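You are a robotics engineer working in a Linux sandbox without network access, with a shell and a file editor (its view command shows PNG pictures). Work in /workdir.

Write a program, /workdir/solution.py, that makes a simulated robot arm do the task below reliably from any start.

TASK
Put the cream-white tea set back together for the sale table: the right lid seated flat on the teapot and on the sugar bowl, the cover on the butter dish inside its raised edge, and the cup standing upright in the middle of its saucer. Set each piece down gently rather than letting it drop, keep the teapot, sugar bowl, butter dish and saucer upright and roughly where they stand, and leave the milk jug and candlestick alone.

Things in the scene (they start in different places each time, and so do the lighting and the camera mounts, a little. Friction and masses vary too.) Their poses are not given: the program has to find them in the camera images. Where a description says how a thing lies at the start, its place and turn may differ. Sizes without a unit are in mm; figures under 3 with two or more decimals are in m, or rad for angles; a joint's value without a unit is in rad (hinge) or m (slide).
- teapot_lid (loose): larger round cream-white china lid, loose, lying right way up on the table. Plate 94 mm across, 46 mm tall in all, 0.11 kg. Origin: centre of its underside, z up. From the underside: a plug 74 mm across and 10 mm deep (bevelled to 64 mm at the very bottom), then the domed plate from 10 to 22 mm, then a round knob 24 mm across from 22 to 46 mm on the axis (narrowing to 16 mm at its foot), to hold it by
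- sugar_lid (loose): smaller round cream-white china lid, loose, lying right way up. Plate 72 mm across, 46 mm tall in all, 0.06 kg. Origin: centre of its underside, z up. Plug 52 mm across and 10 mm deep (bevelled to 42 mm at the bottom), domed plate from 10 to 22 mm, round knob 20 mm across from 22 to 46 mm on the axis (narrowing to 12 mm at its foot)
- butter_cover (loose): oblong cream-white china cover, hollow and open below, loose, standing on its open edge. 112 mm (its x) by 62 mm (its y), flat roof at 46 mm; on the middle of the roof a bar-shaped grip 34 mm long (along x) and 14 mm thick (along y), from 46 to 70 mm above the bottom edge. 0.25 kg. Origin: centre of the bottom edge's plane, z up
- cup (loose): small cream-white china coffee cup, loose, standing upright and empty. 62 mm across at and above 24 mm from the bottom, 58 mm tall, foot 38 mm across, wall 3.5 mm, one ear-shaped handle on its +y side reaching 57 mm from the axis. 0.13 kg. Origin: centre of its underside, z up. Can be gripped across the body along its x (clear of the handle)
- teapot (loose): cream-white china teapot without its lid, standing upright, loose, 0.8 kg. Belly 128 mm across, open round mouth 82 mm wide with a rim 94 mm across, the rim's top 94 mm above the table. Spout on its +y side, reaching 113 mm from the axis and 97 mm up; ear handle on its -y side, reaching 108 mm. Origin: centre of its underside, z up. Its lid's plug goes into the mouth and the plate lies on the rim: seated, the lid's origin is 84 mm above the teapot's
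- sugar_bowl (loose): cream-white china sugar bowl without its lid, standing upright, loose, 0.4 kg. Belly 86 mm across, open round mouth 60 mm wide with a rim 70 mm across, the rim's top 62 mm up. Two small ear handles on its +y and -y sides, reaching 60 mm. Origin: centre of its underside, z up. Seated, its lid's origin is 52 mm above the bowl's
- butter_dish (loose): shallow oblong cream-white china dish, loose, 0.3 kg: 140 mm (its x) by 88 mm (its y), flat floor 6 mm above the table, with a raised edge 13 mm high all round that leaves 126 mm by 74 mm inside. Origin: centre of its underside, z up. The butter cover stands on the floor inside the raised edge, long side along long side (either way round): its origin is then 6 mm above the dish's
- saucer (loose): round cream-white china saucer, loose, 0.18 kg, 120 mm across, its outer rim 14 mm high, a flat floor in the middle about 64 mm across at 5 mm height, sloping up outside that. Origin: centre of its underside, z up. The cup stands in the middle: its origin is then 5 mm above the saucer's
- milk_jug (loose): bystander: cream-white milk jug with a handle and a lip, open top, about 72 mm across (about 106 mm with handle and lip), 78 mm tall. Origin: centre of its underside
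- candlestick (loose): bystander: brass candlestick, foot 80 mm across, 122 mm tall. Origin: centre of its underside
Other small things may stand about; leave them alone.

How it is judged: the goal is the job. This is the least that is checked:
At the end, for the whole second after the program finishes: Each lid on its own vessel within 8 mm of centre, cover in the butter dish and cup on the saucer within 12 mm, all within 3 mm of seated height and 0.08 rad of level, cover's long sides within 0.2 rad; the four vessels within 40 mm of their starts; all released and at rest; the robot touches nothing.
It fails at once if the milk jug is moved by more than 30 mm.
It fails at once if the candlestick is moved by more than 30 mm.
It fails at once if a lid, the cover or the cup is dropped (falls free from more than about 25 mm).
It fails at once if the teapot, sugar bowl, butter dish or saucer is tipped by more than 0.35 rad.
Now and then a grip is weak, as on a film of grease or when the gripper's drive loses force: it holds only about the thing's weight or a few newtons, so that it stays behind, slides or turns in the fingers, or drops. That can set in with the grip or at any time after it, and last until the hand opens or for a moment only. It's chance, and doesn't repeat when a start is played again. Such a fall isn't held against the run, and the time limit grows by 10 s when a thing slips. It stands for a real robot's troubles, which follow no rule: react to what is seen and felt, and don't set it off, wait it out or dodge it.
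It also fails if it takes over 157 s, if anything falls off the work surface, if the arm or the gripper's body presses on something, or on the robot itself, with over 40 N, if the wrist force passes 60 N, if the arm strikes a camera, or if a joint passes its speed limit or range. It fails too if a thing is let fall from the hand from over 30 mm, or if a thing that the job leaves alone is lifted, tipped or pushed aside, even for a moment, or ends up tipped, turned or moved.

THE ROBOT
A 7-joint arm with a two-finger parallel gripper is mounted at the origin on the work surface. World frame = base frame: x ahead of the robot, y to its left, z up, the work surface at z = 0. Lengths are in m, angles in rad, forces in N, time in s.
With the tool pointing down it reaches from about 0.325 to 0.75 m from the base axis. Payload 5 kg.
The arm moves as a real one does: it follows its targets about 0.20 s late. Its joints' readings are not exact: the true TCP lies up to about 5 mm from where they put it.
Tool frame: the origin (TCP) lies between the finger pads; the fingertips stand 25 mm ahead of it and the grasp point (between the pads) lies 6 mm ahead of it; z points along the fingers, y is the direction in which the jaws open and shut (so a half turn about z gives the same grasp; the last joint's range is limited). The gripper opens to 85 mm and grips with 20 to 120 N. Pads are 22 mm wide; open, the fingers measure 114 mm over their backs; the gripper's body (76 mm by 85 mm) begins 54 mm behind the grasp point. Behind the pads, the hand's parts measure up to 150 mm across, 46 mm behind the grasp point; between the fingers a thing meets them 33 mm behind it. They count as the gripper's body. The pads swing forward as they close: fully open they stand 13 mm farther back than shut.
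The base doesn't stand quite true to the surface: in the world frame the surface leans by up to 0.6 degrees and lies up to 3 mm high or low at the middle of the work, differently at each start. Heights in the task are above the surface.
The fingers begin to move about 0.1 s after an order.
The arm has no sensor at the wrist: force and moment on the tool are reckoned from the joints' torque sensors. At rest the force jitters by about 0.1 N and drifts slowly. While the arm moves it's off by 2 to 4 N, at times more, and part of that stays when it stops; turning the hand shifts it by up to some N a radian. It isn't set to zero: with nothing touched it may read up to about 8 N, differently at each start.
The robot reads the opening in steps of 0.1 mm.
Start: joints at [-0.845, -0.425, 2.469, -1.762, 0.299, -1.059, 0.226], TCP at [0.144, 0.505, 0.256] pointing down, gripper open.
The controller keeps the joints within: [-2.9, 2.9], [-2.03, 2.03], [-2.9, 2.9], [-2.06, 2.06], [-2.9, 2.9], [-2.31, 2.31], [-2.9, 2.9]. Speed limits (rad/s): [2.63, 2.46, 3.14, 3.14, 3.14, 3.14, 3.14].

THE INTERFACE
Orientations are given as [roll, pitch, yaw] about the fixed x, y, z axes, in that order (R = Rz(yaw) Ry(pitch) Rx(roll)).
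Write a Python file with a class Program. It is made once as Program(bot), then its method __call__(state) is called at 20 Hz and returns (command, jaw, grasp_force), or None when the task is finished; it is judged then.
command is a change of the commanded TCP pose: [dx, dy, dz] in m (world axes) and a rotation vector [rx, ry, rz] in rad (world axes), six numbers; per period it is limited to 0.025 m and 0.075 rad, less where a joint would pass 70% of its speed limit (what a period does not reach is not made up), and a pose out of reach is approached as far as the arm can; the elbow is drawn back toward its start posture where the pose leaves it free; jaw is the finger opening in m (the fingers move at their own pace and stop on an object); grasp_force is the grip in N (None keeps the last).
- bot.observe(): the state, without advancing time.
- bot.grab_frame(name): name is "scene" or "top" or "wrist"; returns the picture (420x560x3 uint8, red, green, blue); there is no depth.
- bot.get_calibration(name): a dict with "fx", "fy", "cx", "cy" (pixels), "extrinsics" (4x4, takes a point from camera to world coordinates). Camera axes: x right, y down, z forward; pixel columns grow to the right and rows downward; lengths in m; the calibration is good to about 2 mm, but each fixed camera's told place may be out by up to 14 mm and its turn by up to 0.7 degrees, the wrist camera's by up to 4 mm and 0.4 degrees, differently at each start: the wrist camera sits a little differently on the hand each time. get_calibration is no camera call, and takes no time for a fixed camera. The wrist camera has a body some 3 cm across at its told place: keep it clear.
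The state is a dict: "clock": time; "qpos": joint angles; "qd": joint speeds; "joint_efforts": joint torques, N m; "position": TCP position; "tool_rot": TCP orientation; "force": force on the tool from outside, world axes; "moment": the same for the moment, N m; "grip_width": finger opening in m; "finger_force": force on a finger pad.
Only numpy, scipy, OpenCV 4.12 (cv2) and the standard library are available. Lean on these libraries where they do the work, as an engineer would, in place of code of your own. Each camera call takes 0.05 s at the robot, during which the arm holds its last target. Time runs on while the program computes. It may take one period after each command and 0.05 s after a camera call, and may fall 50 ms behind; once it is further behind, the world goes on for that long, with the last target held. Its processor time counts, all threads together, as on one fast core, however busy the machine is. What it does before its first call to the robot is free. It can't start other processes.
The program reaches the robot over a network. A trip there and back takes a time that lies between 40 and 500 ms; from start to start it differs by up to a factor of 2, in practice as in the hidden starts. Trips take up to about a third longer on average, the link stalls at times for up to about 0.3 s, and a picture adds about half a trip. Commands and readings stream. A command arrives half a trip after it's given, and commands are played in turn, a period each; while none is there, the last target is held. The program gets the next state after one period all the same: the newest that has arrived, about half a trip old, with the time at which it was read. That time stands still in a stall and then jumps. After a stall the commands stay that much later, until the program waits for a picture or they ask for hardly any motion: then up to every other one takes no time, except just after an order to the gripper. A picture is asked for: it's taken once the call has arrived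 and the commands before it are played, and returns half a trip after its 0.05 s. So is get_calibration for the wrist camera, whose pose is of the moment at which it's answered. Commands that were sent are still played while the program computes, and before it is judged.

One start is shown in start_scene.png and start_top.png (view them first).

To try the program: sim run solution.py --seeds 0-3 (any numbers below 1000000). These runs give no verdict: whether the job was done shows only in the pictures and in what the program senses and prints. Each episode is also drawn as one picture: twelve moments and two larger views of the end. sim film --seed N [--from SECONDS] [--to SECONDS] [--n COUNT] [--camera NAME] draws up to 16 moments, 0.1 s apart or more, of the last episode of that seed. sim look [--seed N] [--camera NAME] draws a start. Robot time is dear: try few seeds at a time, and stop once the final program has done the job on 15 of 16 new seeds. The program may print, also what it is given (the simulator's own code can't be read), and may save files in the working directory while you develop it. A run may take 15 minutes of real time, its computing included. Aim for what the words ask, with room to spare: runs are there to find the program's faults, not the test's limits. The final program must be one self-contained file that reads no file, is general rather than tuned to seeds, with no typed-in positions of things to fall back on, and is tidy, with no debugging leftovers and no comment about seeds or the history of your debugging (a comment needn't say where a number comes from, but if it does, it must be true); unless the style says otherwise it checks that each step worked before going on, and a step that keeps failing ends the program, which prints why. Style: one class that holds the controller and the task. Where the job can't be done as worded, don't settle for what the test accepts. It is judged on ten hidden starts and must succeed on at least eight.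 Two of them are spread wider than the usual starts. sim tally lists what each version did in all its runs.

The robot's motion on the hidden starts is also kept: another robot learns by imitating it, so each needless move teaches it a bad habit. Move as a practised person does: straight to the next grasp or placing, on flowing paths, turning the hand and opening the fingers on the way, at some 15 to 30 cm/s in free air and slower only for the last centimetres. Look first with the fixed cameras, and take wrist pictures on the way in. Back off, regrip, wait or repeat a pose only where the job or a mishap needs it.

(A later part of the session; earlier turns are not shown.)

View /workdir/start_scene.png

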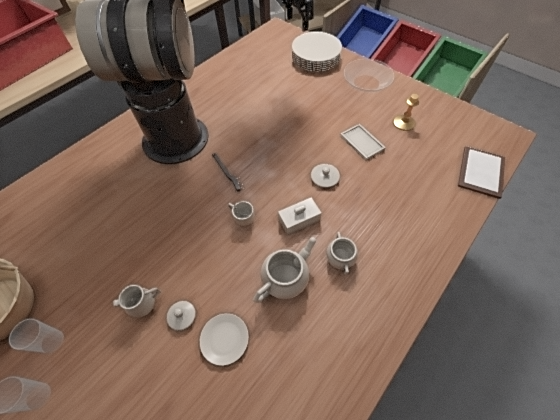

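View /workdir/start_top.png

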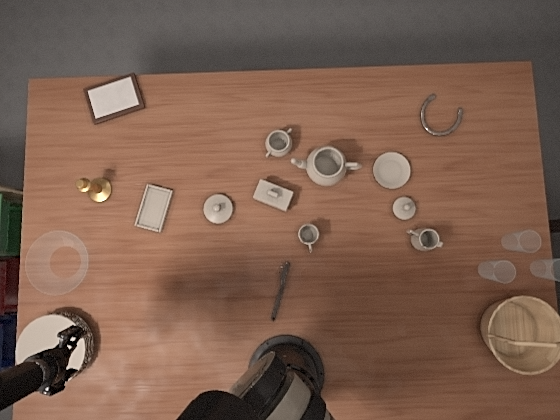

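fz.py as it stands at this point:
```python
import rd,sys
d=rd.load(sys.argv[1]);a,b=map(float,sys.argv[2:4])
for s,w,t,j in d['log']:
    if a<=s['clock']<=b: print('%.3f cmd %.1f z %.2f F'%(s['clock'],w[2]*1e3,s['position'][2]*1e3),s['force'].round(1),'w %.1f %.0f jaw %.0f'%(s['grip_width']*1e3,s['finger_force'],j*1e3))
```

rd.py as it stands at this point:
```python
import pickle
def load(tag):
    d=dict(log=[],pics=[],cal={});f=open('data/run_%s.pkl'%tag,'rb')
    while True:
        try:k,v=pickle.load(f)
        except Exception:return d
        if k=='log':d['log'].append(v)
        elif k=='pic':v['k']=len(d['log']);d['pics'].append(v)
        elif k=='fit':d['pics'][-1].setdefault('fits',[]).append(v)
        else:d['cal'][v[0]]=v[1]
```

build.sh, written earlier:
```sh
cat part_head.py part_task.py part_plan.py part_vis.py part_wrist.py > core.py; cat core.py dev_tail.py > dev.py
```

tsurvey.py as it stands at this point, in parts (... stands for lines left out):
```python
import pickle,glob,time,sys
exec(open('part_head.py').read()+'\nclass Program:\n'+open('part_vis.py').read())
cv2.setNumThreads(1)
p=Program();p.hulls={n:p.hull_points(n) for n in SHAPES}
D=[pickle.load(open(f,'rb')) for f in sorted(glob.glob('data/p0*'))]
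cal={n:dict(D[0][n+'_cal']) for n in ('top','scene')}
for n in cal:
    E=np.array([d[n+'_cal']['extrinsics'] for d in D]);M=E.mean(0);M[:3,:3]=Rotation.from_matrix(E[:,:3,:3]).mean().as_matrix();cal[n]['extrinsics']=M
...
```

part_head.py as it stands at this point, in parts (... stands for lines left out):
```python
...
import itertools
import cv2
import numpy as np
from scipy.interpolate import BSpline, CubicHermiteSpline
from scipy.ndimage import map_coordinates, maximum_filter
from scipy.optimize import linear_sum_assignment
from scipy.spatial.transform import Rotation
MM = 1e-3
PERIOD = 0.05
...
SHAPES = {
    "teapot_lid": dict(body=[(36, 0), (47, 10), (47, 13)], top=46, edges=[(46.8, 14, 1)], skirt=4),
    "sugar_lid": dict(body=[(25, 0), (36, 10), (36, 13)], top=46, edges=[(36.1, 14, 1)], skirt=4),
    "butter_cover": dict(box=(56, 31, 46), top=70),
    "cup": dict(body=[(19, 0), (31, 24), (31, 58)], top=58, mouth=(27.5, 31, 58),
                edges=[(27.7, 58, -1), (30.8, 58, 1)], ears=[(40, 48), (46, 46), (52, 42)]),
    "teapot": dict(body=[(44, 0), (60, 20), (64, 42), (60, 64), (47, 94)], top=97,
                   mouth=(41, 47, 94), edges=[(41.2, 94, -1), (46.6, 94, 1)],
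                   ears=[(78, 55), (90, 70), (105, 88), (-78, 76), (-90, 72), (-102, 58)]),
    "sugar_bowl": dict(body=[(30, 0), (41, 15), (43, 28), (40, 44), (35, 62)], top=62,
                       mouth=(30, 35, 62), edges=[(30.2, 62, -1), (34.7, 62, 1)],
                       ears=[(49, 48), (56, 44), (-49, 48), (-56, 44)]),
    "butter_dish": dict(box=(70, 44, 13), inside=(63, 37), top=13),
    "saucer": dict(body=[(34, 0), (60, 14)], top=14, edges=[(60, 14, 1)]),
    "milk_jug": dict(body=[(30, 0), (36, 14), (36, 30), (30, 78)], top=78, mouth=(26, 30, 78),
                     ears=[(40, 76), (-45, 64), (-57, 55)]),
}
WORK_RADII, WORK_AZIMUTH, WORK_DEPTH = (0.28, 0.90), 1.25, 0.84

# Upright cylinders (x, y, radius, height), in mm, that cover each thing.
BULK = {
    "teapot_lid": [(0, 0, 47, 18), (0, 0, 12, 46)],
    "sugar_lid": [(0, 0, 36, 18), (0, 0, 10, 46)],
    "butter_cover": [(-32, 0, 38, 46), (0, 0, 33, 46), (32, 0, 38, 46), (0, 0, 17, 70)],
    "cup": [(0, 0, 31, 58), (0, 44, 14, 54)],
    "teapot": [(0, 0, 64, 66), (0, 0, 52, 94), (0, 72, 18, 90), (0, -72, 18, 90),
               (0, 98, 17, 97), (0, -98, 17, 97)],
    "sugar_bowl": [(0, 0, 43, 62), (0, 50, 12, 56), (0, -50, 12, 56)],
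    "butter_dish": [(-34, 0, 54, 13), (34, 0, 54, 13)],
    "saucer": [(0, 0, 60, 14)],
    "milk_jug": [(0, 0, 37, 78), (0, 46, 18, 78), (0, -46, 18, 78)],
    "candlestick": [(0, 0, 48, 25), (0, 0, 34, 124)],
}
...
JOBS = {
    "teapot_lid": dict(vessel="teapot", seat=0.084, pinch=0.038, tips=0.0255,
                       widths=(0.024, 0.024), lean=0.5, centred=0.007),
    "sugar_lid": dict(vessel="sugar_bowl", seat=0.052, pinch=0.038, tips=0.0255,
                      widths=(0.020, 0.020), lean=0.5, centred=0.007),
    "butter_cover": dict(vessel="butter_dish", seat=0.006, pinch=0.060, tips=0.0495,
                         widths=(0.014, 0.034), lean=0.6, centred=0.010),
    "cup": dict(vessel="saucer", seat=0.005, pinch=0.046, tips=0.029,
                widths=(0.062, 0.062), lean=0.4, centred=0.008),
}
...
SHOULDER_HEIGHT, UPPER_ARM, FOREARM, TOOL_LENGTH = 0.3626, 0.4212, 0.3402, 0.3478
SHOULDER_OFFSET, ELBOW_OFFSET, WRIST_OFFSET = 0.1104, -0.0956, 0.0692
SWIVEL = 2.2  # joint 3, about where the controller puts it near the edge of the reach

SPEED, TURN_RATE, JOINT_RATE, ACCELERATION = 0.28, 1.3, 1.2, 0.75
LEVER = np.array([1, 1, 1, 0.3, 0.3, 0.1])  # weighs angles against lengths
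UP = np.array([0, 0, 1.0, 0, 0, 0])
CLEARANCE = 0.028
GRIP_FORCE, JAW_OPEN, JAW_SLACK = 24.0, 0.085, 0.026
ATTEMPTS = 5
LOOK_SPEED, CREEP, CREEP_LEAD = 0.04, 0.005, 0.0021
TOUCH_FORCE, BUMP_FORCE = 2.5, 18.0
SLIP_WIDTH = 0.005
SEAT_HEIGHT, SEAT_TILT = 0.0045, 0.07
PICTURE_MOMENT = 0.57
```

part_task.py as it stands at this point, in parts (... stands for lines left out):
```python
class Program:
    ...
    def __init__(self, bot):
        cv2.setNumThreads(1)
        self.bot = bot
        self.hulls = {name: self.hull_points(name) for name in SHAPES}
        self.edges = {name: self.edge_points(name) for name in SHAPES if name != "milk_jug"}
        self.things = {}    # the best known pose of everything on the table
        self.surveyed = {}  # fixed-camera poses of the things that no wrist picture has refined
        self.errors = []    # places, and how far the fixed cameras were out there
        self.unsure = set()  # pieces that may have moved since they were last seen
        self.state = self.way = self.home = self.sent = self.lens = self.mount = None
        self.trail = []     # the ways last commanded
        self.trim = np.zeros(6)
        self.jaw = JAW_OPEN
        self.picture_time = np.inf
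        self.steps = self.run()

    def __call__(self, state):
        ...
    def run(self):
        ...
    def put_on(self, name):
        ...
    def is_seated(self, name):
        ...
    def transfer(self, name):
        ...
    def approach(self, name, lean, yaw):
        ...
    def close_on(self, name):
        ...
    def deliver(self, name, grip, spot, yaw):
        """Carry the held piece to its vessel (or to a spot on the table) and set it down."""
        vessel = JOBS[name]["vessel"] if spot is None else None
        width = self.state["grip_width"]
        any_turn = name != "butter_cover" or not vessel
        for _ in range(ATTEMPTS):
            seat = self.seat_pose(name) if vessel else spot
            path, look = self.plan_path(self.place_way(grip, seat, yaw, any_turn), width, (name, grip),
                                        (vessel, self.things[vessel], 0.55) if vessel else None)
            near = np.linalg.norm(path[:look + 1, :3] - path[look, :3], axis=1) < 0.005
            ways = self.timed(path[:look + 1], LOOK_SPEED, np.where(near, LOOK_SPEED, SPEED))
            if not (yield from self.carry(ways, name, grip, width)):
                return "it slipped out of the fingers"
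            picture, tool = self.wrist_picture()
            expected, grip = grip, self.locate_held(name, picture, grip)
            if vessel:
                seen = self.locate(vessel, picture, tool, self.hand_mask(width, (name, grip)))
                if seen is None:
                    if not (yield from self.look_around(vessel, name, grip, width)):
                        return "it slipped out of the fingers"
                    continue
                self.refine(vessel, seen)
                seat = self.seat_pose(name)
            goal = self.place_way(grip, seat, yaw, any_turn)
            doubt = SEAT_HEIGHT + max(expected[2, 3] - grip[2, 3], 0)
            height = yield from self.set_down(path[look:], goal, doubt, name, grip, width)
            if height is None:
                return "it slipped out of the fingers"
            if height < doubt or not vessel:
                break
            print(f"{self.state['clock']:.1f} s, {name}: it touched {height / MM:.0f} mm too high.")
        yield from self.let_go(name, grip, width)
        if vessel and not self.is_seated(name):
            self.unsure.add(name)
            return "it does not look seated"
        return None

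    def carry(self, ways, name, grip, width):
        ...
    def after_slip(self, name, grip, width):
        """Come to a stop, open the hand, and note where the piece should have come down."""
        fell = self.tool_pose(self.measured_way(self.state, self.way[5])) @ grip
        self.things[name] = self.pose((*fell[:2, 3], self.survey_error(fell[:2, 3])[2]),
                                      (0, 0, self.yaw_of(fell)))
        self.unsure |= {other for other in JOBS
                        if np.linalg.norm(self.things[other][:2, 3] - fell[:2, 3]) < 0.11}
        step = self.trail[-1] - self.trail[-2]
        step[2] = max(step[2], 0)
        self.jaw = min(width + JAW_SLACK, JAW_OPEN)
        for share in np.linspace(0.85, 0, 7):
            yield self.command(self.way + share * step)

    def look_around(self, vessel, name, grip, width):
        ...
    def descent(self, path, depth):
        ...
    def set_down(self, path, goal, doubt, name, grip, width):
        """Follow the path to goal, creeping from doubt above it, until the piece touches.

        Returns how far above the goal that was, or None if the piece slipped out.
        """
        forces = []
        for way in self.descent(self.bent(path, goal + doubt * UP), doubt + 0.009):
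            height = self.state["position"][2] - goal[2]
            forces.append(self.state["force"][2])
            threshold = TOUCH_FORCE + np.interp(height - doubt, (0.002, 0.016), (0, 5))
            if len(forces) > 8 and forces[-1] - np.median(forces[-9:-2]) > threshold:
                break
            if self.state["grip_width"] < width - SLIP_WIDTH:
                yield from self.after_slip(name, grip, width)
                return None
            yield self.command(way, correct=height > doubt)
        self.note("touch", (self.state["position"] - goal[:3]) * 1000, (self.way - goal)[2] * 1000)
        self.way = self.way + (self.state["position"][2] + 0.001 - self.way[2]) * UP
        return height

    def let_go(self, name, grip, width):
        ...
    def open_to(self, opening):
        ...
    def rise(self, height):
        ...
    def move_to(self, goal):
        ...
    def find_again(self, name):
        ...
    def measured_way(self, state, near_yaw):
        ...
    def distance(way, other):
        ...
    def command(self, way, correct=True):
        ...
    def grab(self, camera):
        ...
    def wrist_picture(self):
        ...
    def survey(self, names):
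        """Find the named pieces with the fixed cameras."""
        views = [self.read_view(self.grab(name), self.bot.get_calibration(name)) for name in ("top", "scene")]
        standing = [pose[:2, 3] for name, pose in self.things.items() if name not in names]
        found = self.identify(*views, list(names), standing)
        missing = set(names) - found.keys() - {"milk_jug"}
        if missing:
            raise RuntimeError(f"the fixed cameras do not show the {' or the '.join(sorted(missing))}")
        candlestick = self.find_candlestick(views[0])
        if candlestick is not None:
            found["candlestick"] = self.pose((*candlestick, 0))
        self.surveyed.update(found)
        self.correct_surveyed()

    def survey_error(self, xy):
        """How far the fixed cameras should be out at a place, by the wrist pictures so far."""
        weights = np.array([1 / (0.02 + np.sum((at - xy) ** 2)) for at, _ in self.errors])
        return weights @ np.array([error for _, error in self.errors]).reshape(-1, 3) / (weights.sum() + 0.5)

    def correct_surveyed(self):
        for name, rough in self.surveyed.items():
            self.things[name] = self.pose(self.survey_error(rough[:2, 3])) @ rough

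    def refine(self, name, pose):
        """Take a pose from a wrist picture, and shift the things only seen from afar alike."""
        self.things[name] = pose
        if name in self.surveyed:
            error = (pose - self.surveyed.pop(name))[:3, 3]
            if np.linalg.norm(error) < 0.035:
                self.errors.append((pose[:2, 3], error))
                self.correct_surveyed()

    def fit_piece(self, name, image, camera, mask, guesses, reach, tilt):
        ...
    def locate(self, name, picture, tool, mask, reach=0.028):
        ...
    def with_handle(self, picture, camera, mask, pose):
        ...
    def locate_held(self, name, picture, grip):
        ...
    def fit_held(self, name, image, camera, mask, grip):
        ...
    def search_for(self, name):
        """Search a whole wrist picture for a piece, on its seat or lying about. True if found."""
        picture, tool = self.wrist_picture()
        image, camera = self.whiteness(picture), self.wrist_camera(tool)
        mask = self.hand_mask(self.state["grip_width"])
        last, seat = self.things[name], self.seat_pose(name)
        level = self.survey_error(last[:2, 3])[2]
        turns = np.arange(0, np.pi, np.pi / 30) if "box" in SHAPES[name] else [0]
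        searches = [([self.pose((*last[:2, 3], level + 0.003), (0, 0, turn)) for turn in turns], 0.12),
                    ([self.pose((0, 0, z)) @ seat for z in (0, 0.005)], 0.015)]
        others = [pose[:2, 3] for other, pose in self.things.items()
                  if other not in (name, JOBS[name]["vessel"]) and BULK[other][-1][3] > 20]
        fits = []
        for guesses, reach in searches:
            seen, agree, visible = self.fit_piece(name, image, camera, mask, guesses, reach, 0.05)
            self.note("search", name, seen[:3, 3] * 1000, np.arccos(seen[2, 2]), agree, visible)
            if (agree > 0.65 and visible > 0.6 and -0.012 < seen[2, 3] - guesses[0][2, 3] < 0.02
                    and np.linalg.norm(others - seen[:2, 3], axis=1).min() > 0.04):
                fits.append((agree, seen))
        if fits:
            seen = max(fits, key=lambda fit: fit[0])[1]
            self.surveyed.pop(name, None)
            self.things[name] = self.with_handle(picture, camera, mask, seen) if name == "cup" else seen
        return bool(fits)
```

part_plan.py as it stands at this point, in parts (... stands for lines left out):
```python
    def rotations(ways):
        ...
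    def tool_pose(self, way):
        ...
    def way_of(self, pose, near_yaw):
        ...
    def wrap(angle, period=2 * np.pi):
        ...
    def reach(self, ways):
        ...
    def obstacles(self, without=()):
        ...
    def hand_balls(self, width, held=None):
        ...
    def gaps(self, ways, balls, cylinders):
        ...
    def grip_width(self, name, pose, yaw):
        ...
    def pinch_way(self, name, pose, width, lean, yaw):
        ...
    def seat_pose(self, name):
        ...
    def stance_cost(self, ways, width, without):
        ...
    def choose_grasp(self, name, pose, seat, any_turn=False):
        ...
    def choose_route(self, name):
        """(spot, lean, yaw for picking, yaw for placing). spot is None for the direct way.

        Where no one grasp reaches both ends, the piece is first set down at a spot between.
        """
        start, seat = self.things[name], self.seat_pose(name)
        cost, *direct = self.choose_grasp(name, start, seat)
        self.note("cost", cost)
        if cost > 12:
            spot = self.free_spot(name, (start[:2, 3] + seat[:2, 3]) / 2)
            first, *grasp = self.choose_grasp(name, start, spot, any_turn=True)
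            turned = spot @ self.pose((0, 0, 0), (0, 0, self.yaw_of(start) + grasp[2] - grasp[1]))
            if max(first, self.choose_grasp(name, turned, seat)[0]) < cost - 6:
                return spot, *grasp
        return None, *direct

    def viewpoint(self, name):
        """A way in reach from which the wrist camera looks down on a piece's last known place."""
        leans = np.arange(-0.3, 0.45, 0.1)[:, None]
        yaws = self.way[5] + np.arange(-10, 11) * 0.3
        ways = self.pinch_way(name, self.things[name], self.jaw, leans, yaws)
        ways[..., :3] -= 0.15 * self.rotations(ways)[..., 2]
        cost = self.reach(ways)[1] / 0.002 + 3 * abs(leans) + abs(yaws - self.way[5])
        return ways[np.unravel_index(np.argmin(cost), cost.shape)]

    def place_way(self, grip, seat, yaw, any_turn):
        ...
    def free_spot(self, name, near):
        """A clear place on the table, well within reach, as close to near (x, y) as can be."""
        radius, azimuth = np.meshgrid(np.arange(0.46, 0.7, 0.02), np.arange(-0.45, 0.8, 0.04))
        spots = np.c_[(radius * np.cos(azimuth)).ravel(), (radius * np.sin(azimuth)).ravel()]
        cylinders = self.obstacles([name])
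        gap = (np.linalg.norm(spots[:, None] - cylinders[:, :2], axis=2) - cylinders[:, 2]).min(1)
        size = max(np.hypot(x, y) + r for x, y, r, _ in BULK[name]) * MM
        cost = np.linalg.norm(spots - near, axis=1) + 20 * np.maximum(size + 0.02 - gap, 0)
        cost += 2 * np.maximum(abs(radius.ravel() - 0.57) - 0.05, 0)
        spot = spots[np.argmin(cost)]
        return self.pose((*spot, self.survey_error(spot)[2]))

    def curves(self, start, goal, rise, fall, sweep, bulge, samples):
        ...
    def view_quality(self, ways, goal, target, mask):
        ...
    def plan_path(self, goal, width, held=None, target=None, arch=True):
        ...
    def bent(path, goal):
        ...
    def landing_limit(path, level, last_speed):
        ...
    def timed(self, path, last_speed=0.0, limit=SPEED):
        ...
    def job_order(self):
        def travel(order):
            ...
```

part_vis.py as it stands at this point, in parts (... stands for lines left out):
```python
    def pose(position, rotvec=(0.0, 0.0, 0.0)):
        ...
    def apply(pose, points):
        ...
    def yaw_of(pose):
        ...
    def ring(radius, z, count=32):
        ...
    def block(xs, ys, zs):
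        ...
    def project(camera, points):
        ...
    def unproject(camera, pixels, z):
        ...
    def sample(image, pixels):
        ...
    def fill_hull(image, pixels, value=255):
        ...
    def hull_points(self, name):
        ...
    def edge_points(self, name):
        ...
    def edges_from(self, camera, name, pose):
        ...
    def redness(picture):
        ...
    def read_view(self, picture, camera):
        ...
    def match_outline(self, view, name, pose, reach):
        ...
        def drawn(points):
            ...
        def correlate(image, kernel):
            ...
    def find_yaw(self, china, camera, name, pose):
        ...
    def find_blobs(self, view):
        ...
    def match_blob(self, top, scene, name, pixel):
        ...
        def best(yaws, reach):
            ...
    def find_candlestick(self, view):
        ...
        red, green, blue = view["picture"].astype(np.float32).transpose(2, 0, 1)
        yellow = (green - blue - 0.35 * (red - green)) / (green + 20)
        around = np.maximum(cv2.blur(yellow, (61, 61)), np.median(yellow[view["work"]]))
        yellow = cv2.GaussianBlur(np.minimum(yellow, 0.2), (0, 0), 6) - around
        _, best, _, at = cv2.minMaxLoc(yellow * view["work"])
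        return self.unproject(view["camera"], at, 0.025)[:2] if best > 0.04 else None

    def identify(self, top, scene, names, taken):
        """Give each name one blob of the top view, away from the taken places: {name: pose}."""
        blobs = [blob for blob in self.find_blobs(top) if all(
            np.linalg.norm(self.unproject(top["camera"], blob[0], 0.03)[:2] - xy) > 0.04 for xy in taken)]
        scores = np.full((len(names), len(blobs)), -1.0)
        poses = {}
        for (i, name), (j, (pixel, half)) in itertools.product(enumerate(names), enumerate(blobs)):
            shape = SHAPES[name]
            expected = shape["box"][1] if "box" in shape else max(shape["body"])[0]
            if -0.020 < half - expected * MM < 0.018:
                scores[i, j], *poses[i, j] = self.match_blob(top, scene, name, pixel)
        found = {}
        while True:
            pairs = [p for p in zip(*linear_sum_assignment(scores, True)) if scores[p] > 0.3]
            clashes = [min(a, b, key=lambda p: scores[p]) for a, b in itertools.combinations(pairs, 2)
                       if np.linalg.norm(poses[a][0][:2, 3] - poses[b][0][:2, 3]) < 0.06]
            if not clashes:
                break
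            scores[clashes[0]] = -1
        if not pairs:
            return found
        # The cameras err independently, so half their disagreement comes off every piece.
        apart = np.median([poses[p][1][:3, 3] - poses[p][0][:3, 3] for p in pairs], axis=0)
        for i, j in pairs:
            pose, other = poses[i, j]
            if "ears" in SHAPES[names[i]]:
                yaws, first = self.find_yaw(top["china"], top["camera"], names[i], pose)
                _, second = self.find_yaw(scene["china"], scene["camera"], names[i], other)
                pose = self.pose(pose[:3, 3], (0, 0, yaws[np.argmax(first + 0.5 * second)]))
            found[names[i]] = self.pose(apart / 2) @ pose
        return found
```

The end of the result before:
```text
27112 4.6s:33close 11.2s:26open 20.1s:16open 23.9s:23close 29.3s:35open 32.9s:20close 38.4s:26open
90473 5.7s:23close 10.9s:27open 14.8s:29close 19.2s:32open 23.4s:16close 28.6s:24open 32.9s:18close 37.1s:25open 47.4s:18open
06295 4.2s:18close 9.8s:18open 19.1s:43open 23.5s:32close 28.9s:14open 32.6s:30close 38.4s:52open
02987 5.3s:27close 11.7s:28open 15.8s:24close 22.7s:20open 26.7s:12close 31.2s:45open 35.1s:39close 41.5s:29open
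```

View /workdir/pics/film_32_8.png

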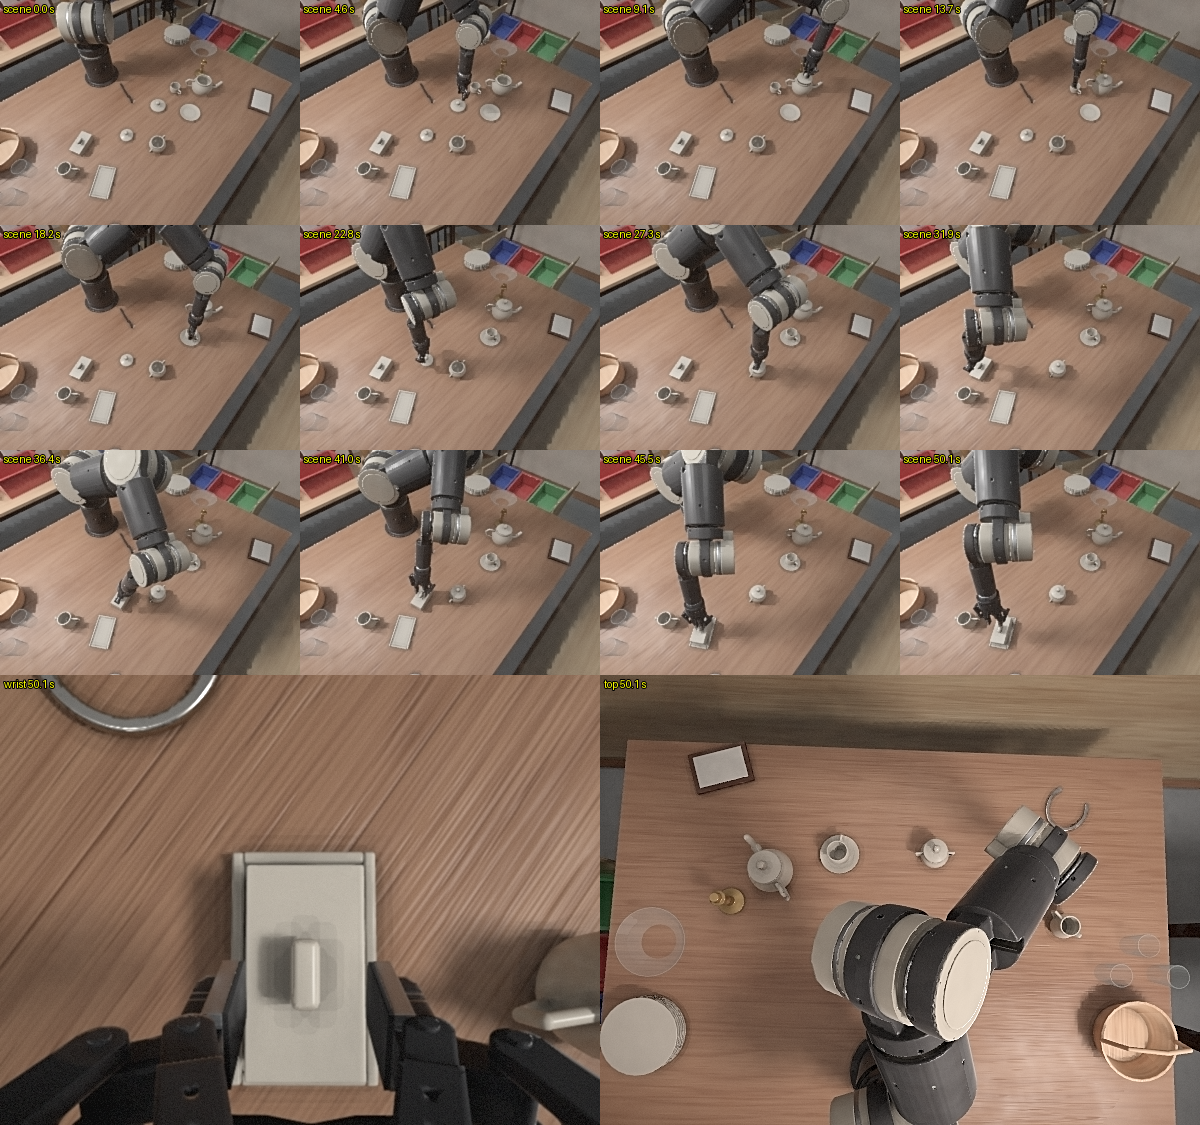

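```bash
cd /workdir && python3 fz.py 06295 37.6 38.9; echo; python3 fz.py 06295 18.5 19.5; echo;  python3 fz.py 02987 30.6 31.6; echo; python3 fz.py 02987 34.5 35.5
```

```text
37.642 cmd 50.0 z 52.19 F [-3.1 -1.5 -2.9] w 62.2 27 jaw 0
37.700 cmd 49.7 z 51.93 F [-3.1 -1.3 -3.1] w 62.2 27 jaw 0
37.750 cmd 49.5 z 51.70 F [-3.1 -1.2 -3.2] w 62.2 27 jaw 0
37.792 cmd 49.2 z 51.49 F [-2.8 -1.3 -3.1] w 62.2 27 jaw 0
37.850 cmd 49.0 z 51.18 F [-2.6 -1.4 -3. ] w 62.2 27 jaw 0
37.900 cmd 48.7 z 50.92 F [-2.7 -1.6 -3.2] w 62.2 27 jaw 0
37.933 cmd 48.5 z 50.77 F [-2.6 -1.9 -3.2] w 62.2 27 jaw 0
38.000 cmd 48.2 z 50.51 F [-2.3 -1.9 -3.1] w 62.2 27 jaw 0
38.050 cmd 48.1 z 50.33 F [-2.4 -1.6 -2.9] w 62.2 27 jaw 0
38.092 cmd 51.2 z 50.22 F [-2.2 -1.7  0.9] w 62.2 27 jaw 85
38.150 cmd 51.2 z 50.09 F [-4.6 -1.3 12.9] w 62.2 28 jaw 85
38.200 cmd 51.2 z 50.04 F [-6.3 -1.9 20.3] w 62.2 28 jaw 85
38.242 cmd 51.2 z 50.00 F [-7.8 -2.7 26.1] w 62.2 29 jaw 85
38.292 cmd 51.2 z 49.94 F [-9.5 -3.  34.5] w 62.3 29 jaw 85
38.350 cmd 51.2 z 49.87 F [-11.6  -3.5  45.3] w 62.3 30 jaw 85
38.400 cmd 51.2 z 49.84 F [-12.4  -2.8  48. ] w 62.3 30 jaw 85
38.442 cmd 51.3 z 49.91 F [-2.2 -2.  -2.7] w 63.6 0 jaw 85
38.833 cmd 51.7 z 51.50 F [-2.3 -2.2 -3.1] w 84.9 0 jaw 85
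38.883 cmd 52.7 z 51.49 F [-2.2 -2.1 -3.2] w 84.9 0 jaw 85

18.533 cmd 97.6 z 99.72 F [-3.3 -2.8 -1.8] w 18.7 23 jaw 0
18.583 cmd 97.3 z 99.47 F [-3.2 -2.7 -1.9] w 18.7 23 jaw 0
18.633 cmd 97.1 z 99.22 F [-3.3 -2.6 -2.5] w 18.7 23 jaw 0
18.692 cmd 96.8 z 98.93 F [-3.2 -2.6 -2.5] w 18.7 23 jaw 0
18.742 cmd 96.6 z 98.69 F [-3.3 -2.5 -2.3] w 18.7 23 jaw 0
18.783 cmd 96.3 z 98.47 F [-3.  -2.3 -2.1] w 18.7 23 jaw 0
18.842 cmd 96.1 z 98.19 F [-2.9 -2.3 -1.1] w 18.7 24 jaw 0
18.892 cmd 99.0 z 97.98 F [-4.8 -1.9  9.6] w 18.7 24 jaw 45
18.933 cmd 99.0 z 97.89 F [-6.   0.2 20.6] w 18.7 25 jaw 45
18.983 cmd 99.0 z 97.83 F [-7.9  0.8 27.7] w 18.7 26 jaw 45
19.033 cmd 99.0 z 97.78 F [-9.6  0.  33.1] w 18.7 27 jaw 45
19.092 cmd 99.0 z 97.73 F [-10.9   1.   39.1] w 18.7 28 jaw 45
19.142 cmd 99.1 z 97.68 F [-3.1 -2.5 -0.5] w 20.2 0 jaw 45
19.425 cmd 99.4 z 98.59 F [-2.8 -2.6 -2.4] w 44.8 0 jaw 45
19.475 cmd 100.5 z 98.80 F [-2.8 -2.6 -2.1] w 44.8 0 jaw 45

30.642 cmd 95.9 z 98.00 F [-4.   3.8 -1.2] w 18.8 23 jaw 0
30.683 cmd 95.7 z 97.84 F [-4.3  3.9 -1.3] w 18.8 23 jaw 0
30.742 cmd 95.4 z 97.60 F [-4.2  4.1 -1.5] w 18.8 23 jaw 0
30.792 cmd 95.2 z 97.41 F [-4.4  4.1 -1.3] w 18.8 23 jaw 0
30.833 cmd 94.9 z 97.25 F [-4.1  4.1 -1.1] w 18.8 23 jaw 0
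30.867 cmd 94.9 z 97.12 F [-4.5  4.  -1.2] w 18.8 23 jaw 0
30.933 cmd 94.6 z 96.88 F [-4.   3.9  0.5] w 18.8 24 jaw 0
30.992 cmd 97.7 z 96.73 F [-5.3  4.3  8. ] w 18.8 25 jaw 45
31.033 cmd 97.7 z 96.66 F [-6.8  5.8 17.3] w 18.8 27 jaw 45
31.092 cmd 97.7 z 96.59 F [-8.2  6.8 27.7] w 18.8 29 jaw 45
31.133 cmd 97.7 z 96.55 F [-9.2  7.4 34. ] w 18.8 30 jaw 45
31.183 cmd 97.7 z 96.49 F [-10.6   8.3  41.9] w 18.8 32 jaw 45
31.225 cmd 97.7 z 96.49 F [-9.9  9.2 41.9] w 18.8 32 jaw 45
31.292 cmd 97.8 z 96.54 F [-4.2  4.   1.1] w 24.7 1 jaw 45

34.533 cmd 43.7 z 51.64 F [-3.4  3.7 -1.7] w 50.0 0 jaw 50
34.583 cmd 43.7 z 48.54 F [-3.   3.8 -2.5] w 50.0 0 jaw 50
34.617 cmd 43.7 z 47.19 F [-3.9  3.6 -3. ] w 50.0 0 jaw 50
34.675 cmd 43.7 z 45.94 F [-4.   3.5 -3.3] w 50.0 0 jaw 0
34.733 cmd 43.7 z 45.64 F [-4.   3.9 -3.2] w 50.0 0 jaw 0
34.783 cmd 44.1 z 45.61 F [-3.9  3.9 -2.8] w 50.0 0 jaw 0
34.808 cmd 44.5 z 45.61 F [-4.   3.8 -2.4] w 50.0 0 jaw 0
34.875 cmd 44.9 z 45.55 F [-4.1  3.8 -2.1] w 50.0 0 jaw 0
34.933 cmd 45.3 z 45.44 F [-4.1  3.9 -1.9] w 50.0 0 jaw 0
34.967 cmd 45.7 z 45.31 F [-4.1  4.  -2. ] w 46.4 0 jaw 0
35.033 cmd 46.1 z 44.93 F [-3.9  4.2 -1.7] w 36.8 0 jaw 0
35.075 cmd 46.1 z 44.68 F [-3.6  4.4 -2. ] w 30.5 0 jaw 0
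35.133 cmd 46.2 z 44.60 F [-3.6 12.8 35.7] w 23.0 38 jaw 0
35.175 cmd 46.6 z 44.74 F [-4.2  8.  14.5] w 22.9 35 jaw 0
35.225 cmd 47.7 z 44.88 F [-3.7  5.7  1.1] w 22.8 34 jaw 0
35.283 cmd 49.9 z 45.07 F [-3.4  4.8 -2.7] w 22.8 34 jaw 0
35.325 cmd 53.6 z 45.26 F [-3.5  4.8 -3.1] w 22.8 34 jaw 0
35.375 cmd 59.1 z 45.53 F [-3.4  4.7 -3. ] w 22.8 34 jaw 0
35.417 cmd 66.6 z 45.76 F [-3.5  4.8 -3.5] w 22.8 34 jaw 0
35.475 cmd 75.8 z 46.12 F [-3.2  4.5 -3.6] w 22.8 34 jaw 0
```

```bash
cd /workdir && cat > zz.py <<'E'
import pickle,glob,sys,rd
exec(open('core.py').read())
np.set_printoptions(precision=2,suppress=True,linewidth=190)
Program.note=lambda *a:0
p=Program(None)
tl=lambda s:p.tool_pose(p.measured_way(s,0))
def cases(tag):
    d=rd.load(tag);L=d['log'];p.lens=d['cal']['wrist']
    top,sc=(p.read_view(d['pics'][i]['im'],d['cal'][n]) for i,n in ((1,'top'),(2,'scene')));F=p.identify(top,sc,list(SHAPES),[])
    a=b=None
    for x in d['pics'][3:]:
        if 'fits' not in x:continue
        if x['st']['finger_force']>10:b=x
        elif b is None:a=x
        else:
            Ta=a['fits'][0][2][0];n=min(JOBS,key=lambda n:np.linalg.norm(F[n][:2,3]-Ta[:2,3]))
            k=next(i for i in range(a['k'],len(L)) if L[i][0]['finger_force']>14)
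            Fz=[l[0]['force'][2] for l in L];j=next((i for i in range(x['k']-16,x['k']) if Fz[i]-np.median(Fz[i-8:i-1])>2.5),None)
            if j and np.linalg.norm(b['fits'][-1][2][0][:2,3]-F[JOBS[n]['vessel']][:2,3])<.04: yield n,a,b,L[k][0],L[j][0]
            b=None
out={}
for tag in sys.argv[1:]:
  for n,a,b,close,touch in cases(tag):
    p.mount=a['mount'];v=JOBS[n]['vessel']
    ta=a['fits'][0][3]['extrinsics']@np.linalg.inv(p.mount);tb=b['fits'][-1][3]['extrinsics']@np.linalg.inv(p.mount)
    p.things={n:a['fits'][0][2][0],v:b['fits'][-1][2][0]}
    T=p.locate(n,a['im'],ta,p.hand_mask(a['st']['grip_width']))
    g=np.linalg.inv(tl(close))@T;g=p.pose((0,-p.apply(g,np.array([0,0,JOBS[n]['pinch']]))[1],0))@g
    p.state=b['st'];h=p.locate_held(n,b['im'],g);V=p.locate(v,b['im'],tb,p.hand_mask(b['st']['grip_width'],(n,h)))
    if V is None:print('none',tag,n);continue
    e=[((tl(touch)@x)[2,3]-JOBS[n]['seat'])*1e3 for x in (g,h)]
    out.setdefault(tag,[]).append((n,T[:3,3]*1e3,V[:3,3]*1e3,*e))
    print(tag,'%-12s'%n,T[:3,3]*1e3,V[:3,3]*1e3,'vessel z by touch',np.array(e),'move %.1f'%(e[0]-T[2,3]*1e3))
pickle.dump(out,open('zz.pkl','wb'))
E
python3 zz.py 25741 46952 19805 78154 49676 55761 76548 27112 90473 06295 02987
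```

```text
25741 butter_cover [443.95 199.89   2.2 ] [ 571.98 -395.86   -1.56] vessel z by touch [-1.   -0.94] move -3.2
25741 teapot_lid   [ 395.23 -349.42   -2.19] [ 667.8  -192.64   -3.11] vessel z by touch [-0.78  0.17] move 1.4
25741 sugar_lid    [452.46 -71.96  -1.63] [661.31 -15.96   3.49] vessel z by touch [-0.55 -0.21] move 1.1
25741 cup          [556.29 113.71  -0.26] [581.5  259.46   1.78] vessel z by touch [0.99 1.57] move 1.2
46952 teapot_lid   [490.5  194.54   0.04] [633.69  73.08  -3.2 ] vessel z by touch [-1.33 -2.58] move -1.4
46952 cup          [472.91  -7.03  -2.31] [ 586.98 -299.32   -1.52] vessel z by touch [-2.7  -1.93] move -0.4
46952 butter_cover [ 503.91 -199.17   -3.97] [ 690.48 -147.18   -5.94] vessel z by touch [-5.2  -4.75] move -1.2
46952 sugar_lid    [ 404.   -118.55   -0.48] [503.89 311.39  -3.13] vessel z by touch [ 1.86 -1.69] move 2.3
19805 sugar_lid    [394.39 237.32  -1.35] [482.23 408.49  -2.32] vessel z by touch [-0.3   0.09] move 1.1
19805 butter_cover [444.95 100.53  -0.3 ] [ 552.47 -437.65    0.25] vessel z by touch [2.42 1.11] move 2.7
19805 teapot_lid   [ 531.97 -251.04   -3.49] [567.7  -78.33  -4.44] vessel z by touch [-2.38 -2.84] move 1.1
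19805 cup          [ 421.85 -123.92   -2.79] [599.    71.64  -2.93] vessel z by touch [-1.2  -1.22] move 1.6
78154 sugar_lid    [397.95 159.04  -5.5 ] [538.47 406.44  -2.45] vessel z by touch [31.59 32.16] move 37.1
78154 butter_cover [440.82 320.12  -4.62] [ 512.75 -394.23   -6.89] vessel z by touch [-5.45 -6.15] move -0.8
78154 cup          [ 336.81 -289.08   -7.2 ] [614.05  85.08  -2.58] vessel z by touch [-3.45 -2.55] move 3.7
78154 teapot_lid   [492.5  -66.68  -5.08] [710.4  -61.38  -2.48] vessel z by touch [-3.02 -2.91] move 2.1
49676 sugar_lid    [480.78 308.06   1.54] [499.85 435.71  -0.59] vessel z by touch [1.08 0.88] move -0.5
49676 teapot_lid   [530.48  22.84   0.3 ] [681.5  106.54  -1.22] vessel z by touch [-0.75 -1.74] move -1.0
49676 cup          [ 527.21 -117.69    0.88] [ 687.58 -172.7    -0.88] vessel z by touch [0.18 0.3 ] move -0.7
49676 butter_cover [ 380.23 -336.82    2.19] [ 559.8  -433.92   -1.31] vessel z by touch [0.1  0.27] move -2.1
55761 sugar_lid    [438.24 339.83   2.74] [675.27 -35.52  -1.5 ] vessel z by touch [-0.6  -3.08] move -3.3
55761 teapot_lid   [ 439.03 -266.32   -4.48] [ 594.07 -319.01   -5.7 ] vessel z by touch [-4.78 -4.94] move -0.3
55761 butter_cover [ 432.67 -132.16   -1.44] [585.19  92.55   0.46] vessel z by touch [10.57  5.51] move 12.0
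55761 cup          [427.19 182.92  -2.05] [542.11 425.39   3.47] vessel z by touch [0.14 0.45] move 2.2
76548 sugar_lid    [510.6  301.33   1.17] [ 658.75 -125.42   -2.34] vessel z by touch [-0.72 -1.97] move -1.9
76548 butter_cover [ 427.28 -335.64   -1.57] [ 598.11 -374.15   -1.37] vessel z by touch [-2.14 -1.15] move -0.6
76548 cup          [ 507.96 -152.53   -0.44] [654.16 192.92   0.08] vessel z by touch [-0.88  0.28] move -0.4
76548 teapot_lid   [548.01   9.71  -0.69] [535.7  439.34   5.73] vessel z by touch [0.07 0.62] move 0.8
27112 cup          [341.74 314.55   1.38] [ 510.9  -345.44   -3.86] vessel z by touch [-2.7  -3.16] move -4.1
27112 sugar_lid    [ 303.48 -295.94   -4.16] [653.1  -69.01   0.3 ] vessel z by touch [2.59 1.01] move 6.7
27112 butter_cover [428.9  -74.73  -1.8 ] [610.57 138.17  -1.45] vessel z by touch [0.82 0.95] move 2.6
27112 teapot_lid   [419.06 190.15  -0.27] [504.18 415.72   0.52] vessel z by touch [1.87 3.43] move 2.1
90473 teapot_lid   [466.38  73.92  -1.14] [574.96 365.57  -3.12] vessel z by touch [-1.67 -2.87] move -0.5
90473 cup          [462.27 234.64  -3.7 ] [634.38 171.46  -4.64] vessel z by touch [-4.23 -2.8 ] move -0.5
90473 sugar_lid    [ 478.81 -187.63   -3.6 ] [ 640.47 -116.5    -2.97] vessel z by touch [-4.16 -4.59] move -0.6
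06295 teapot_lid   [348.92 331.43  -3.21] [708.07  83.23  -5.3 ] vessel z by touch [-4.88 -4.14] move -1.7
06295 sugar_lid    [530.33 126.79  -4.97] [564.18  -1.72   0.45] vessel z by touch [-4.98 -4.36] move -0.0
06295 butter_cover [ 309.79 -305.95    1.52] [ 596.78 -296.5    -0.47] vessel z by touch [-0.42 -0.4 ] move -1.9
06295 cup          [ 479.29 -121.49   -3.23] [469.36 250.14  -4.3 ] vessel z by touch [-4.19 -4.13] move -1.0
02987 cup          [398.76 172.45  -4.51] [ 507.72 -424.85   -2.19] vessel z by touch [-2.19 -1.69] move 2.3
02987 butter_cover [ 319.8  -382.64   -5.71] [ 672.28 -115.88   -2.83] vessel z by touch [-4.92 -3.33] move 0.8
02987 sugar_lid    [549.56  85.97  -6.68] [644.53  32.75  -6.14] vessel z by touch [-6.27 -4.5 ] move 0.4
02987 teapot_lid   [ 452.23 -104.55   -6.77] [538.47 353.65  -6.54] vessel z by touch [-8.06 -5.4 ] move -1.3
```

```bash
cd /workdir && cat > zz2.py <<'E'
import pickle,numpy as np,itertools
D=pickle.load(open('zz.pkl','rb'))
def run(sv,sp,sl,wh,sround):
    r=[]
    for tag,rows in D.items():
        obs=[]
        for n,T,V,eg,eh in rows:
            obs+=[(T,sp),(V,sround if 'lid' in n else sv)]
            X=np.array([o[0] for o in obs]);P=np.c_[np.ones(len(X))*4,(X[:,:2]-(520,0))*sl]
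            K=P@P.T;z=K[-1]@np.linalg.solve(K+np.diag([o[1]**2 for o in obs]),X[:,2])
            if abs(eg-T[2])<10:r.append(wh*eh+(1-wh)*eg-z)
    return np.array(r)
res=[(run(*a).std(),a) for a in itertools.product((.01,.7,1,1.5,2),(1,1.5,2),(.003,.005,.008),(.5,.75,1),(.01,1,1.5,2,3))]
for s,a in sorted(res)[:8]:r=run(*a);print(round(s,2),a,r.mean().round(2),r.min().round(1),r.max().round(1))
for a in ((.01,1,.005,1,.01),(1.5,1.5,.005,1,1.5),(1,1.5,.005,1,2)):r=run(*a);print(r.std(),a,r.mean(),r.min(),r.max())
r=[]
for rows in D.values():
    for n,T,V,eg,eh in rows:
        if abs(eg-T[2])<10:r.append([eh-(w*V[2]+(1-w)*T[2]) for w in (1,.8,.7,.6,.5,.4)])
r=np.array(r);print(r.std(0),r.mean(0),r.min(0),r.max(0))
E
python3 zz2.py
```

```text
0.95 (2, 1, 0.008, 0.75, 2) -0.02 -2.2 2.0
0.96 (2, 1, 0.008, 0.5, 2) -0.04 -2.3 2.4
0.97 (1.5, 1, 0.008, 0.75, 2) -0.01 -2.4 2.1
0.99 (2, 1, 0.008, 0.5, 3) -0.12 -2.3 2.7
0.99 (2, 1, 0.008, 0.75, 1.5) 0.03 -2.3 1.9
0.99 (1.5, 1, 0.008, 0.5, 2) -0.03 -2.5 2.4
1.0 (2, 1, 0.008, 0.75, 3) -0.1 -2.5 2.3
1.0 (1.5, 1, 0.008, 0.75, 1.5) 0.04 -2.4 1.9
1.881101398811562 (0.01, 1, 0.005, 1, 0.01) 0.26086360008193954 -5.152349337965425 3.401793806246439
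1.1297205618825434 (1.5, 1.5, 0.005, 1, 1.5) 0.03584816329236503 -2.587283732468426 2.459368786474866
1.186530791639081 (1, 1.5, 0.005, 1, 2) 0.019487065022037547 -3.040435645400496 2.6293717352137604
[1.80394595 1.54509673 1.48283486 1.47429886 1.52039391 1.61645312] [0.28925872 0.27915808 0.27410776 0.26905744 0.26400712 0.2589568 ] [-5.11110125 -3.82623379 -3.18380006 -3.27611816 -3.69934291 -4.12256765] [3.2828805  3.09764327 3.14176216 3.22056448 3.2993668  3.38818628]
```

```bash
cd /workdir && python3 - <<'E'
def sub(f,a,b):
    s=open(f).read();assert s.count(a)==1,(f,a,s.count(a));open(f,'w').write(s.replace(a,b))
T='part_task.py'
sub('part_head.py','0.04, 0.005, 0.0021','0.04, 0.003, 0.0019')
sub('part_head.py','''        self.unsure = set()''','''        self.heights = []   # places, the table's height as seen there, and its spread
        self.clutter = None  # places where something unknown lies on the table
        self.unsure = set()''')
sub(T,'''        weights = np.array([1 / (0.02 + np.sum((at - xy) ** 2)) for at, _ in self.errors])
        return weights @ np.array([error for _, error in self.errors]).reshape(-1, 3) / (weights.sum() + 0.5)

    def correct_surveyed(self):
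        for name, rough in self.surveyed.items():
            self.things[name] = self.pose(self.survey_error(rough[:2, 3])) @ rough
''','''        weights = np.array([1 / (0.02 + np.sum((at - xy) ** 2)) for at, _ in self.errors])
        errors = np.array([error for _, error in self.errors]).reshape(-1, 2)
        return weights @ errors / (weights.sum() + 0.5)

    def table_height(self, xy):
        """The table's height at a place: the likeliest plane through the heights seen so far."""
        seen = np.array(self.heights).reshape(-1, 4)
        places = np.vstack([seen[:, :2], xy]) - TABLE_MIDDLE
        terms = np.c_[np.full(len(places), TABLE_OFFSET), TABLE_SLOPE * places]
        rows = terms[:-1] / seen[:, 3:]
        return terms[-1] @ np.linalg.solve(rows.T @ rows + np.eye(3), rows.T @ (seen[:, 2] / seen[:, 3]))

    def correct_surveyed(self):
        for name, rough in self.surveyed.items():
            xy = rough[:2, 3] + self.survey_error(rough[:2, 3])
            self.things[name] = self.pose((*xy, self.table_height(xy)), (0, 0, self.yaw_of(rough)))
''')
sub(T,"error = (pose - self.surveyed.pop(name))[:3, 3]","error = (pose - self.surveyed.pop(name))[:2, 3]")
sub(T,"self.survey_error(fell[:2, 3])[2]","self.table_height(fell[:2, 3])")
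sub(T,"self.survey_error(last[:2, 3])[2]","self.table_height(last[:2, 3])")
sub('part_plan.py',"self.survey_error(spot)[2]","self.table_height(spot)")
sub('part_head.py',"WORK_RADII,","TABLE_MIDDLE, TABLE_OFFSET, TABLE_SLOPE = (0.52, 0.0), 0.004, 0.008\nWORK_RADII,")
sub(T,'''            return None
        return self.with_handle(picture, camera, mask, seen) if name == "cup" else seen

''','''            return None
        if name in self.surveyed or name not in JOBS:
            seen = self.on_table(name, seen, camera)
        return self.with_handle(picture, camera, mask, seen) if name == "cup" else seen

    def on_table(self, name, pose, camera):
        """A seen pose, slid along the line of sight onto the table; one picture tells depth poorly."""
        self.heights.append((*pose[:3, 3], 0.001 if name in JOBS else 0.002))
        sight = self.apply(pose, self.edges[name][0].mean(0)) - camera["extrinsics"][:3, 3]
        return self.pose(sight * (self.table_height(pose[:2, 3]) - pose[2, 3]) / sight[2]) @ pose

''')
sub(T,"doubt = SEAT_HEIGHT + max(expected[2, 3] - grip[2, 3], 0)","doubt = SEAT_DOUBT + 0.5 * max(expected[2, 3] - grip[2, 3], 0)")
sub(T,"if height < doubt or not vessel:","if height < SEAT_HEIGHT or not vessel:")
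sub('part_head.py',"SEAT_HEIGHT, SEAT_TILT = 0.0045, 0.07","SEAT_DOUBT, SEAT_HEIGHT, SEAT_TILT = 0.0037, 0.0045, 0.07")
sub('part_head.py',"TOUCH_FORCE, BUMP_FORCE = 2.5","TOUCH_FORCE, BUMP_FORCE = 2.0")
sub(T,"(0.002, 0.016), (0, 5))","(0.001, 0.016), (0, 5.5))")
sub(T,'''        self.surveyed.update(found)
        self.correct_surveyed()
''','''        self.surveyed.update(found)
        self.correct_surveyed()
        self.clutter = self.find_clutter(views[0])
''')
sub('part_vis.py','''    def identify(''','''    def find_clutter(self, view):
        """Places (x, y) that show neither bare wood nor one of the known things."""
        camera, picture = view["camera"], view["picture"]
        plain = cv2.medianBlur(picture, 41).astype(np.float32)
        odd = abs(cv2.blur(picture, (3, 3)) - plain).max(2) / (plain.max(2) + 20)
        known = np.zeros(odd.shape, np.uint8)
        for x, y, radius, top in self.obstacles():
            rings = [self.ring(radius / MM + 20, z) + (x, y, 0) for z in (0, top / MM)]
            self.fill_hull(known, self.project(camera, np.vstack(rings)))
        pixels = np.argwhere(((odd > 0.2) & view["work"] & (known == 0))[::2, ::2])[:, ::-1] * 2
        return self.unproject(camera, pixels, 0.0)[:, :2]

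    def identify(''')
sub('part_plan.py','''        cylinders = self.obstacles([name])
        gap = (np.linalg.norm(spots''','''        cylinders = np.vstack([self.obstacles([name]), self.clutter @ np.eye(2, 4)])
        gap = (np.linalg.norm(spots''')
E
sh build.sh; cat > tcl.py <<'E'
import rd,sys,time
exec(open('core.py').read())
o=[]
for tag in sys.argv[1:]:
    p=Program(None);d=rd.load(tag)
    top,sc=(p.read_view(d['pics'][i]['im'],d['cal'][n]) for i,n in ((1,'top'),(2,'scene')));p.things=p.identify(top,sc,list(SHAPES),[])
    c=p.find_candlestick(top);p.things['candlestick']=p.pose((*c,0))
    t=time.process_time();p.clutter=p.find_clutter(top);s=p.free_spot('butter_cover',np.array([.5,-.2]));print(time.process_time()-t,len(p.clutter))
    im=top['picture'][...,::-1].copy()
    for u in p.project(top['camera'],np.c_[p.clutter,0*p.clutter[:,0]]):im[int(u[1]),int(u[0])]=(0,0,255)
    cv2.circle(im,tuple(p.project(top['camera'],s[:3,3]).astype(int)),25,(0,255,0),1);o.append(im)
cv2.imwrite('m.png',np.vstack([np.hstack(o[i:i+3]) for i in range(0,len(o),3)]))
E
python3 tcl.py 90473 06295 02987 27112 76548 55761
```

View /workdir/m.png

```text
Traceback (most recent call last):
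  File "<stdin>", line 5, in <module>
  File "<stdin>", line 2, in sub
AssertionError: ('part_head.py', '        self.unsure = set()', 0)
Traceback (most recent call last):
  File "/workdir/tcl.py", line 8, in <module>
    t=time.process_time();p.clutter=p.find_clutter(top);s=p.free_spot('butter_cover',np.array([.5,-.2]));print(time.process_time()-t,len(p.clutter))
                                    ^^^^^^^^^^^^^^
AttributeError: 'Program' object has no attribute 'find_clutter'
```

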